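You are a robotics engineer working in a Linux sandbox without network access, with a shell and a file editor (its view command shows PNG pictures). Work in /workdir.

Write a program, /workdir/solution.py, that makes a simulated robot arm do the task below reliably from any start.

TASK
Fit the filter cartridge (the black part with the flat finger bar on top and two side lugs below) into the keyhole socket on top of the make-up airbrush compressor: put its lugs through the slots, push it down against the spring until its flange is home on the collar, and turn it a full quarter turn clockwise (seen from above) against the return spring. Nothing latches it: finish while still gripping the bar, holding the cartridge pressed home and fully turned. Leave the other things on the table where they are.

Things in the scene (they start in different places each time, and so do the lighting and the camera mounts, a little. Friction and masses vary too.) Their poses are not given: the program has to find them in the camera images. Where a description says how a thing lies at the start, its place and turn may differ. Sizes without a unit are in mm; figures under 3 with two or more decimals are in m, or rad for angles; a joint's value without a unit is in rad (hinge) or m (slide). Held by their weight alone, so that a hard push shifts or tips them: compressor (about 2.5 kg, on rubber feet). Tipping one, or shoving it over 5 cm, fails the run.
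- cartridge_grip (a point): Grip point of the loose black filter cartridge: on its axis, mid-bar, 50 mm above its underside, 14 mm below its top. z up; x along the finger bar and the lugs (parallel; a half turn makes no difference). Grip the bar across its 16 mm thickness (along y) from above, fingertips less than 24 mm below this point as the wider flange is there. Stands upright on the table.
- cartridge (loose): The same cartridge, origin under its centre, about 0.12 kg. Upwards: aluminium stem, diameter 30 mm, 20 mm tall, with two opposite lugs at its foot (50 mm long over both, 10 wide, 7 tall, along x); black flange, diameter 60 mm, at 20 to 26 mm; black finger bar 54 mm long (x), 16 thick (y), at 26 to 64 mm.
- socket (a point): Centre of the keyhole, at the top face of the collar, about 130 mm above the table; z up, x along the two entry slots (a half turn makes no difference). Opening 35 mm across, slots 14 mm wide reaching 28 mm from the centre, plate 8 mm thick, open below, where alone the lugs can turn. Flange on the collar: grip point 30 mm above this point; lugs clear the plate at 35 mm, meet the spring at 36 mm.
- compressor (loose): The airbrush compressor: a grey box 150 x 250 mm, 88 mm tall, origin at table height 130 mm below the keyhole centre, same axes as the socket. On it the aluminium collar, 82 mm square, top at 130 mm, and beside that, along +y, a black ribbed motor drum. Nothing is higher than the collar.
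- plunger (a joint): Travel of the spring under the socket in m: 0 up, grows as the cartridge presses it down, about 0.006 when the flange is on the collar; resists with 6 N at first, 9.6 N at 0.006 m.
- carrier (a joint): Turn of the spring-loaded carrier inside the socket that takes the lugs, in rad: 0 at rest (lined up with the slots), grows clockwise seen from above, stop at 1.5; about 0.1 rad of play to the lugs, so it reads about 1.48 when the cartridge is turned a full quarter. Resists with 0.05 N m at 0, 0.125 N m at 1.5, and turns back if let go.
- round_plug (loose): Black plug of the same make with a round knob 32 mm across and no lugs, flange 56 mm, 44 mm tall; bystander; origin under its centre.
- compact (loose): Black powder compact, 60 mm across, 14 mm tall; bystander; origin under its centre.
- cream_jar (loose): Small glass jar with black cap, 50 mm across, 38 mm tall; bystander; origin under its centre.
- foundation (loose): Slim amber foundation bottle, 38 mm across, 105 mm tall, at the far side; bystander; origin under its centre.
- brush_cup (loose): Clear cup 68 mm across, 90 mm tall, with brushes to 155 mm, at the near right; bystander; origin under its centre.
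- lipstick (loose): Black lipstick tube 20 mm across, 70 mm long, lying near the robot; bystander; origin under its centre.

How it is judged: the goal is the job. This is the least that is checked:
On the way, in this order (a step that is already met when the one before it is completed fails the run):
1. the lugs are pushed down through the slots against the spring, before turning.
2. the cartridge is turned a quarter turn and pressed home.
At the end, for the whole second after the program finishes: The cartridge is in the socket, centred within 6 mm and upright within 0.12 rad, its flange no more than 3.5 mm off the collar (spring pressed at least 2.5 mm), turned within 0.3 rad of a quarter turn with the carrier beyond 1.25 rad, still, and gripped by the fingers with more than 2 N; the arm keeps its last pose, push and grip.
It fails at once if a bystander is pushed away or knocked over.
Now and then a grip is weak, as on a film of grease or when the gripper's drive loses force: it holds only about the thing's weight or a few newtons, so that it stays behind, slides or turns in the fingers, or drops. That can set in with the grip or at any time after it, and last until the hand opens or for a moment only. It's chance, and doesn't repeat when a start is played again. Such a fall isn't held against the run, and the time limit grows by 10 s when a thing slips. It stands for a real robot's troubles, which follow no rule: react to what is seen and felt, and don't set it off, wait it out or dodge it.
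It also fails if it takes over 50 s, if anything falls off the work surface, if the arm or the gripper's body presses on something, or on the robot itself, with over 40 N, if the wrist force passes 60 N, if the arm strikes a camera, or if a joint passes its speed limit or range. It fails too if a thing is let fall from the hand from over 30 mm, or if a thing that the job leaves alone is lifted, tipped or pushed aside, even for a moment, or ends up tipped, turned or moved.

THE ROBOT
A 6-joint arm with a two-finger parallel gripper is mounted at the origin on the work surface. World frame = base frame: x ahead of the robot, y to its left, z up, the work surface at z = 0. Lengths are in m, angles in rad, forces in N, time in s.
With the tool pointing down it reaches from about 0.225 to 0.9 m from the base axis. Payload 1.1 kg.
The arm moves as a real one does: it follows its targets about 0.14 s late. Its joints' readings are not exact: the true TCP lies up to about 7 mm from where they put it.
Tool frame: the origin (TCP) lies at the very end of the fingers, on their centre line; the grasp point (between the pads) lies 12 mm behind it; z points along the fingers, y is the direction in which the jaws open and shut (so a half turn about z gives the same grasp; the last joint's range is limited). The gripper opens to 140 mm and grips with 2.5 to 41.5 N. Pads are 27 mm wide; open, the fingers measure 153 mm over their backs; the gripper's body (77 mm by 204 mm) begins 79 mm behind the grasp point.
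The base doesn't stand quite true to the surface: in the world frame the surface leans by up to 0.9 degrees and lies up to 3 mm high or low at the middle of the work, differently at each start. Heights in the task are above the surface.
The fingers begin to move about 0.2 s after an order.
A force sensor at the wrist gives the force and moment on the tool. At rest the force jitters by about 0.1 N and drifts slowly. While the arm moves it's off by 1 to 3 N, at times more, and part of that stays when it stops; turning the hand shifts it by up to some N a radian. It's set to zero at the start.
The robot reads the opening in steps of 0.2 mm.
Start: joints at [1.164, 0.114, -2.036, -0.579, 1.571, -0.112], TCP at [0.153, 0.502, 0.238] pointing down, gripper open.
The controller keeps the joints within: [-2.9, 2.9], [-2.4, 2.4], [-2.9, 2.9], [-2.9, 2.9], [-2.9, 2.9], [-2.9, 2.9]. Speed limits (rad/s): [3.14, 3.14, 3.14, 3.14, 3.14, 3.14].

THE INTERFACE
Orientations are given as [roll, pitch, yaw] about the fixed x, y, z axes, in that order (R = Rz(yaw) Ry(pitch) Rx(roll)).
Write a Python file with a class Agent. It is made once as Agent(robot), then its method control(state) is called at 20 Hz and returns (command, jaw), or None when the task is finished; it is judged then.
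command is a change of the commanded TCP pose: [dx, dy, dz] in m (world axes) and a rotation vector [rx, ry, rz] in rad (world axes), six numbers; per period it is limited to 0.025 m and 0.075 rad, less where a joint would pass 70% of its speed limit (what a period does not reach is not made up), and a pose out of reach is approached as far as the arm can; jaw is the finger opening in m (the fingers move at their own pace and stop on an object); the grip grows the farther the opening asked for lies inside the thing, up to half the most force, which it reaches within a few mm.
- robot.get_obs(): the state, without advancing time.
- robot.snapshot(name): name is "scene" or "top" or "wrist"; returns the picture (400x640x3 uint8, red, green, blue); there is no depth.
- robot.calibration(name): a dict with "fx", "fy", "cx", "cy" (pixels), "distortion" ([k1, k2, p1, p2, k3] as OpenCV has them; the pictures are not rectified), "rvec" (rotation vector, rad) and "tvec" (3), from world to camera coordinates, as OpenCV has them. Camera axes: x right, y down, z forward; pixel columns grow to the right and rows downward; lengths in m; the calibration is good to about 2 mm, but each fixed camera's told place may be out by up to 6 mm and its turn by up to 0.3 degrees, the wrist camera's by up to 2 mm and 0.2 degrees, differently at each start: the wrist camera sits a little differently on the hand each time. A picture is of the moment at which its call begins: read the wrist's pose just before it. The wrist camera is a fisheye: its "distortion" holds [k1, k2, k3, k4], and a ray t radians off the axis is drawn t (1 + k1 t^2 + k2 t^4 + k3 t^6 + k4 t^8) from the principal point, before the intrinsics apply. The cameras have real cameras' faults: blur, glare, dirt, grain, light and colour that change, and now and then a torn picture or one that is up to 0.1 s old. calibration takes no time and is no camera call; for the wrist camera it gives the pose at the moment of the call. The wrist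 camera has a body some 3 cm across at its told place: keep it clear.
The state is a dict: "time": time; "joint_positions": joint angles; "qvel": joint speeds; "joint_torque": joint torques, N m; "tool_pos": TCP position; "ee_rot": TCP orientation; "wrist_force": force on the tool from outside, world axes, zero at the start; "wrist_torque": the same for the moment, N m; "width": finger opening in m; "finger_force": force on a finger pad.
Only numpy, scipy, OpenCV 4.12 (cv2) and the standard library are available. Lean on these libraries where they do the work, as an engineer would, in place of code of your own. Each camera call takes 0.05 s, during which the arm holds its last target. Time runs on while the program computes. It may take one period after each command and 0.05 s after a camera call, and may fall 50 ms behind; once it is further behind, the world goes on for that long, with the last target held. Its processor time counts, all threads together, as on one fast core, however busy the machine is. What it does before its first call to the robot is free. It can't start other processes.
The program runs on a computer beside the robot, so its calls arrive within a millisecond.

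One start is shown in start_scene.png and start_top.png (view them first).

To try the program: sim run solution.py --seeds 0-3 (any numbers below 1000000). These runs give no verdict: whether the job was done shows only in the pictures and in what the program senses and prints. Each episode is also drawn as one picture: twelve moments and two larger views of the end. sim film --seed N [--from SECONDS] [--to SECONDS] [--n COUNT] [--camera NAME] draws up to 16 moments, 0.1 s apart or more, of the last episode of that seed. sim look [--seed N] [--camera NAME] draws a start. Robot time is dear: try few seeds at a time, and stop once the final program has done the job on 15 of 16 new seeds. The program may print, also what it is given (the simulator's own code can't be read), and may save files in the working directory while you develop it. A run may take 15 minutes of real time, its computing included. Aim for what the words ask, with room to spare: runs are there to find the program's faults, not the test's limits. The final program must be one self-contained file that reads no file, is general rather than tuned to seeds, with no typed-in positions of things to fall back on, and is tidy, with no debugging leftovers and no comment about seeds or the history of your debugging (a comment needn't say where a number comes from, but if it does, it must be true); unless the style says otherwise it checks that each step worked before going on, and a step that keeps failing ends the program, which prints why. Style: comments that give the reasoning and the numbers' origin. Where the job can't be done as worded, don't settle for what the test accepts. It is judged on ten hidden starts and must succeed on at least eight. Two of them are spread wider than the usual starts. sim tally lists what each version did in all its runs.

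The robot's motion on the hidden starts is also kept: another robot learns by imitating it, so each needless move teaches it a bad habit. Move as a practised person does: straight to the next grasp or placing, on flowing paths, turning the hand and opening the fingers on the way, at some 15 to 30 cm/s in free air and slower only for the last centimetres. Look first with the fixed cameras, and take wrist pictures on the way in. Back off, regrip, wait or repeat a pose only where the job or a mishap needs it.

View /workdir/start_scene.png

View /workdir/start_top.png

```bash
cd /workdir; ls -la; sim --help; sim run --help; sim look --help; sim film --help; nproc; python3 -c "import cv2,scipy,numpy;print(cv2.__version__,scipy.__version__,numpy.__version__)"; python3 -c "import matplotlib"
```

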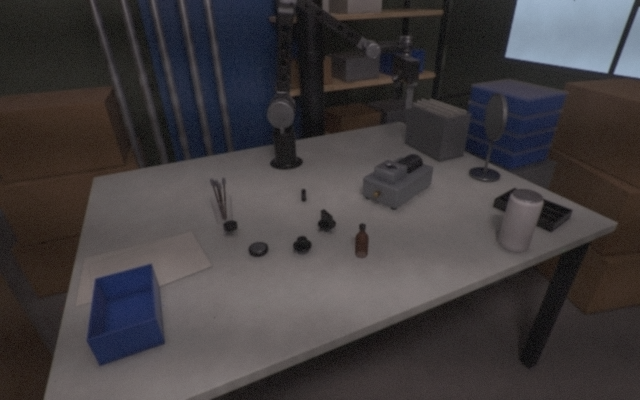

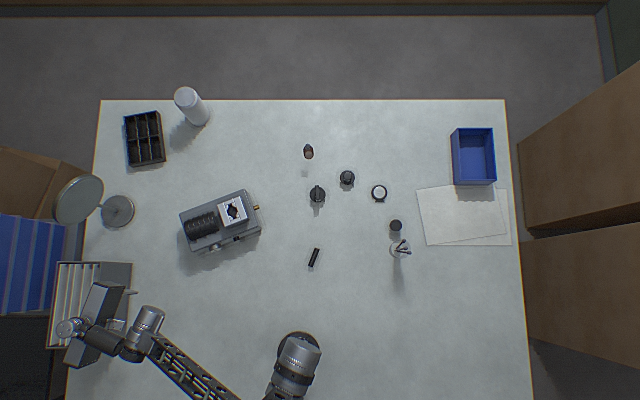

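```text
total 712
drwxr-xr-x  3 agent agent   4096 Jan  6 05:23 .
drwxr-xr-x 23 root  root    4096 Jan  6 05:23 ..
drwxr-xr-x  2 agent agent   4096 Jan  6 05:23 pics
-rw-r--r--  1 agent agent 348837 Jan  1  1970 start_scene.png
-rw-r--r--  1 agent agent 362625 Jan  1  1970 start_top.png
usage: sim [-h] {run,look,film,tally} ...

positional arguments:
  {run,look,film,tally}

options:
  -h, --help            show this help message and exit
usage: sim run [-h] [--seeds SEEDS] [--film] program

positional arguments:
  program

options:
  -h, --help     show this help message and exit
  --seeds SEEDS
  --film
usage: sim look [-h] [--seed SEED] [--camera CAMERA]

options:
  -h, --help       show this help message and exit
  --seed SEED
  --camera CAMERA
usage: sim film [-h] [--seed SEED] [--from START] [--to STOP] [--n N]
                [--camera CAMERA]

options:
  -h, --help       show this help message and exit
  --seed SEED
  --from START
  --to STOP
  --n N
  --camera CAMERA
4
4.12.0 1.16.1 2.3.5
Traceback (most recent call last):
  File "<string>", line 1, in <module>
    import matplotlib
ModuleNotFoundError: No module named 'matplotlib'
```

```bash
cd /workdir; for s in 1 2 3; do sim look --seed $s --camera top; done; sim look --seed 1 --camera wrist; sim look --seed 1; ls -la pics; sim tally
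```

```text
picture: /workdir/pics/look_1.png
picture: /workdir/pics/look_2.png
picture: /workdir/pics/look_3.png
picture: /workdir/pics/look_4.png
picture: /workdir/pics/look_5.png
total 1844
drwxr-xr-x 2 agent agent   4096 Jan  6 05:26 .
drwxr-xr-x 3 agent agent   4096 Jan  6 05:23 ..
-rw-r--r-- 1 agent agent 353469 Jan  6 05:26 look_1.png
-rw-r--r-- 1 agent agent 509605 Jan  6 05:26 look_2.png
-rw-r--r-- 1 agent agent 424858 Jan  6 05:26 look_3.png
-rw-r--r-- 1 agent agent 207206 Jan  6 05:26 look_4.png
-rw-r--r-- 1 agent agent 374032 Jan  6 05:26 look_5.png
no runs yet
```

View /workdir/pics/look_1.png

View /workdir/pics/look_2.png

View /workdir/pics/look_3.png

View /workdir/pics/look_4.png

View /workdir/pics/look_5.png

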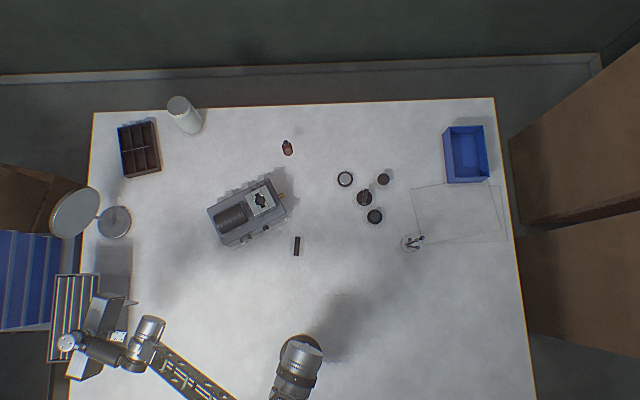

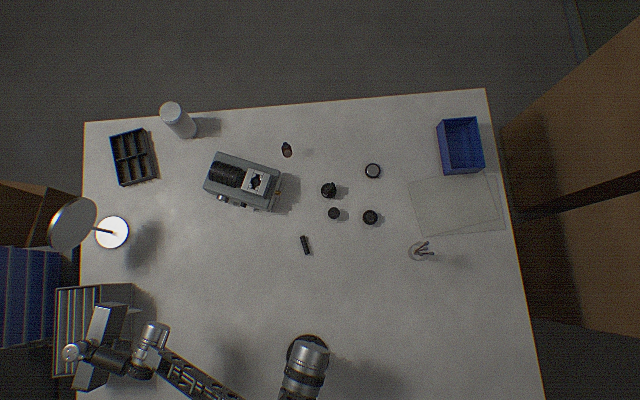

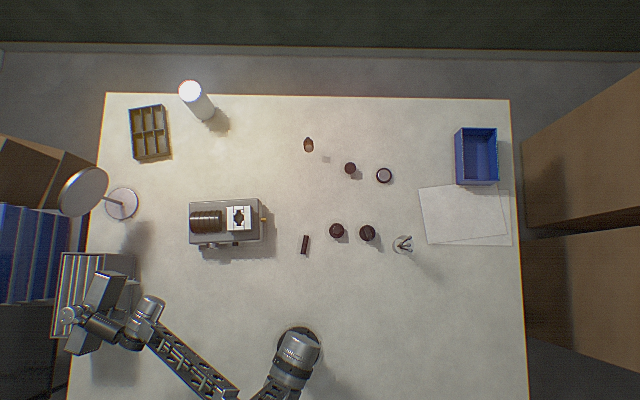

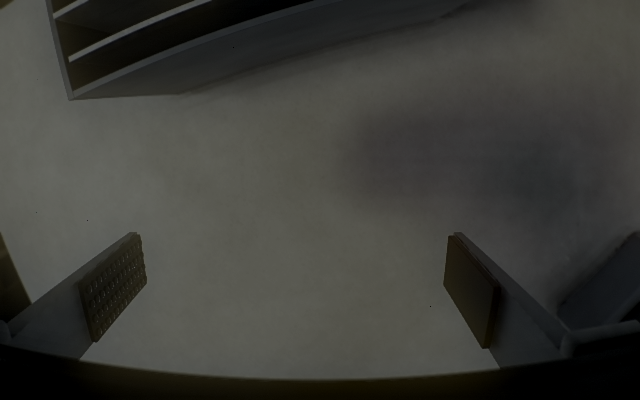

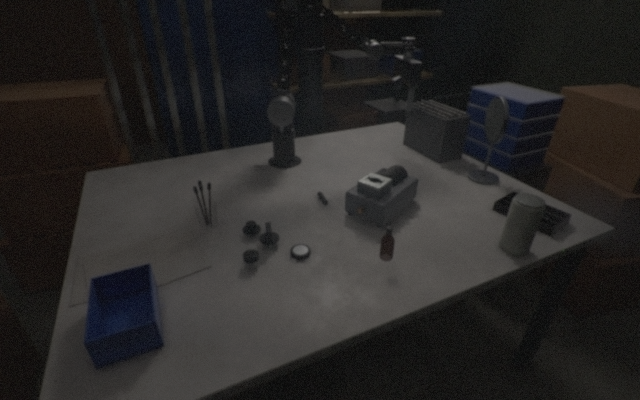

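```bash
cd /workdir; mkdir -p dev data; cat > dev/probe0.py <<'E'
import numpy as np, pickle, time, os, glob
class Agent:
    def __init__(s, robot):
        s.r=robot
    def control(s, st):
        d={'state':st}
        for n in ('top','scene','wrist'):
            d[n+'_cal']=s.r.calibration(n)
            d[n]=[s.r.snapshot(n) for _ in range(3 if n!='wrist' else 1)]
        k=len(glob.glob('/workdir/data/p0_*'))
        name='/workdir/data/p0_%d.pkl'%int(abs(d['top_cal']['tvec'][0])*1e6)
        pickle.dump(d,open(name,'wb'))
        print(name, st); 
        for n in ('top','scene','wrist'): print(n,d[n+'_cal'])
        return None
E
time sim run dev/probe0.py --seeds 0-3; ls data
```

```text
seed 0: ran (1.65 s)
  peaks (forces smoothed over 0.04 s; joint_speed as a share of its limit): {'wrist_N': 0.02, 'joint_speed': 0.0}
  printed:
    /workdir/data/p0_89681.pkl {'time': 0.0, 'joint_positions': array([ 1.16399947,  0.11448708, -2.03572907, -0.57775816,  1.57080701,
           -0.11200476]), 'qvel': array([ 0.00141016, -0.00089548, -0.00248415, -0.00151814, -0.00211159,
            0.00027105]), 'joint_torque': array([-1.68579490e-02, -1.29850191e+01,  1.10693886e+01, -2.13945018e+00,
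           -1.13043772e-02,  2.63156276e-03]), 'tool_pos': array([0.15243674, 0.50213437, 0.23795685]), 'ee_rot': array([-3.14139631e+00,  1.65005486e-03,  1.27600438e+00]), 'wrist_force': array([0., 0., 0.]), 'wrist_torque': array([-6.94845687e-05, -9.77670080e-04,  5.91402799e-04]), 'finger_force': 0.0, 'width': 0.13959}
    top {'fx': 383.9888888888889, 'fy': 383.9888888888889, 'cx': 319.5, 'cy': 199.5, 'distortion': array([-0.,  0.,  0.,  0.,  0.]), 'rvec': array([ 2.10572982, -2.1226409 ,  0.20364908]), 'tvec': array([-0.08968122,  0.54503397,  1.32030508])}
    scene {'fx': 358.1666666666667, 'fy': 358.00000000000006, 'cx': 320.3333333333333, 'cy': 199.83333333333334, 'distortion': array([-0.028 ,  0.0185,  0.    ,  0.    ,  0.    ]), 'rvec': array([ 1.84311763,  1.20504999, -0.65422962]), 'tvec': array([-0.1418553 , -0.18661266,  1.61111415])}
    wrist {'fx': 419.3, 'fy': 419.0, 'cx': 319.5, 'cy': 199.5, 'distortion': array([-0.012,  0.   ,  0.   ,  0.   ]), 'rvec': array([-2.86329911,  0.42402026,  0.05183285]), 'tvec': array([-0.0111553 ,  0.47489554,  0.54392358])}
seed 1: ran (1.65 s)
  peaks (forces smoothed over 0.04 s; joint_speed as a share of its limit): {'wrist_N': 0.02, 'joint_speed': 0.0}
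  printed:
    /workdir/data/p0_56298.pkl {'time': 0.0, 'joint_positions': array([ 1.16401062,  0.114476  , -2.03698216, -0.57776239,  1.57081367,
           -0.11199889]), 'qvel': array([-0.00047859,  0.00050668, -0.00234217, -0.00041134,  0.00275762,
            0.00213563]), 'joint_torque': array([-1.61877444e-01, -1.27729932e+01,  1.02368569e+01, -2.14826310e+00,
           -1.07799692e-02,  6.00161338e-03]), 'tool_pos': array([0.15221114, 0.50162932, 0.23737268]), 'ee_rot': array([-3.14125136e+00,  2.87933910e-03,  1.27600998e+00]), 'wrist_force': array([0., 0., 0.]), 'wrist_torque': array([0.01133175, 0.00755407, 0.00426993]), 'finger_force': 0.0, 'width': 0.13959}
    top {'fx': 383.9888888888889, 'fy': 383.9888888888889, 'cx': 319.5, 'cy': 199.5, 'distortion': array([-0.,  0.,  0.,  0.,  0.]), 'rvec': array([ 2.07609032, -2.15921792,  0.20063505]), 'tvec': array([-0.05629838,  0.54385098,  1.34385061])}
    scene {'fx': 358.1666666666667, 'fy': 358.00000000000006, 'cx': 320.3333333333333, 'cy': 199.83333333333334, 'distortion': array([-0.028 ,  0.0185,  0.    ,  0.    ,  0.    ]), 'rvec': array([ 1.82871242,  1.15727906, -0.66769569]), 'tvec': array([-0.16209904, -0.1730635 ,  1.60440126])}
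    wrist {'fx': 419.3, 'fy': 419.0, 'cx': 319.5, 'cy': 199.5, 'distortion': array([-0.012,  0.   ,  0.   ,  0.   ]), 'rvec': array([-2.8620909 ,  0.42380067,  0.05229012]), 'tvec': array([-0.01105439,  0.47404842,  0.54377374])}
seed 2: ran (1.65 s)
  peaks (forces smoothed over 0.04 s; joint_speed as a share of its limit): {'wrist_N': 0.02, 'joint_speed': 0.0}
  printed:
    /workdir/data/p0_40386.pkl {'time': 0.0, 'joint_positions': array([ 1.16400217,  0.11448943, -2.03696866, -0.57776313,  1.57080486,
           -0.11199741]), 'qvel': array([-0.00103439, -0.00112286,  0.00195258, -0.00015251,  0.00159176,
           -0.00207326]), 'joint_torque': array([ 1.79480982e-02, -1.30363082e+01,  1.01314003e+01, -2.13431238e+00,
           -9.01565333e-03, -4.73935858e-03]), 'tool_pos': array([0.15221965, 0.50163276, 0.23737216]), 'ee_rot': array([-3.14126021e+00,  2.87951683e-03,  1.27600005e+00]), 'wrist_force': array([0., 0., 0.]), 'wrist_torque': array([-0.00017396,  0.00164626,  0.00124143]), 'finger_force': 0.0, 'width': 0.13959}
    top {'fx': 383.9888888888889, 'fy': 383.9888888888889, 'cx': 319.5, 'cy': 199.5, 'distortion': array([-0.,  0.,  0.,  0.,  0.]), 'rvec': array([ 2.01111896, -2.21203049,  0.21912902]), 'tvec': array([-0.04038611,  0.55358423,  1.33946572])}
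    scene {'fx': 358.1666666666667, 'fy': 358.00000000000006, 'cx': 320.3333333333333, 'cy': 199.83333333333334, 'distortion': array([-0.028 ,  0.0185,  0.    ,  0.    ,  0.    ]), 'rvec': array([ 1.84912691,  1.20291011, -0.68060009]), 'tvec': array([-0.12802022, -0.2015717 ,  1.61739268])}
    wrist {'fx': 419.3, 'fy': 419.0, 'cx': 319.5, 'cy': 199.5, 'distortion': array([-0.012,  0.   ,  0.   ,  0.   ]), 'rvec': array([-2.86208849,  0.42381726,  0.05228262]), 'tvec': array([-0.01106043,  0.47405101,  0.54377661])}
seed 3: ran (1.65 s)
  peaks (forces smoothed over 0.04 s; joint_speed as a share of its limit): {'wrist_N': 0.02, 'joint_speed': 0.0}
  printed:
    /workdir/data/p0_79588.pkl {'time': 0.0, 'joint_positions': array([ 1.16398996,  0.11381566, -2.03573406, -0.57776003,  1.57080027,
           -0.11200033]), 'qvel': array([-0.00106219,  0.00117547,  0.00044239,  0.00127665, -0.00065509,
           -0.00122083]), 'joint_torque': array([ 1.84794372e-01, -1.49598462e+01,  1.10570414e+01, -2.13119790e+00,
            6.70330894e-03, -7.45298856e-04]), 'tool_pos': array([0.15244422, 0.50213522, 0.23830491]), 'ee_rot': array([-3.14147771e+00,  9.86701907e-04,  1.27599034e+00]), 'wrist_force': array([0., 0., 0.]), 'wrist_torque': array([-0.00892086,  0.00139725,  0.0068006 ]), 'finger_force': 0.0, 'width': 0.13959}
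    top {'fx': 383.9888888888889, 'fy': 383.9888888888889, 'cx': 319.5, 'cy': 199.5, 'distortion': array([-0.,  0.,  0.,  0.,  0.]), 'rvec': array([ 2.1402306 , -2.0928664 ,  0.19112365]), 'tvec': array([-0.07958892,  0.52122012,  1.3459382 ])}
    scene {'fx': 358.1666666666667, 'fy': 358.00000000000006, 'cx': 320.3333333333333, 'cy': 199.83333333333334, 'distortion': array([-0.028 ,  0.0185,  0.    ,  0.    ,  0.    ]), 'rvec': array([ 1.85700156,  1.20997106, -0.65685327]), 'tvec': array([-0.13176327, -0.21371556,  1.61618371])}
    wrist {'fx': 419.3, 'fy': 419.0, 'cx': 319.5, 'cy': 199.5, 'distortion': array([-0.012,  0.   ,  0.   ,  0.   ]), 'rvec': array([-2.86395255,  0.42415136,  0.05157444]), 'tvec': array([-0.01118003,  0.47505662,  0.54396539])}
4 run
p0_40386.pkl
p0_56298.pkl
p0_79588.pkl
p0_89681.pkl

real	0m4.551s
user	0m0.024s
sys	0m0.005s
```

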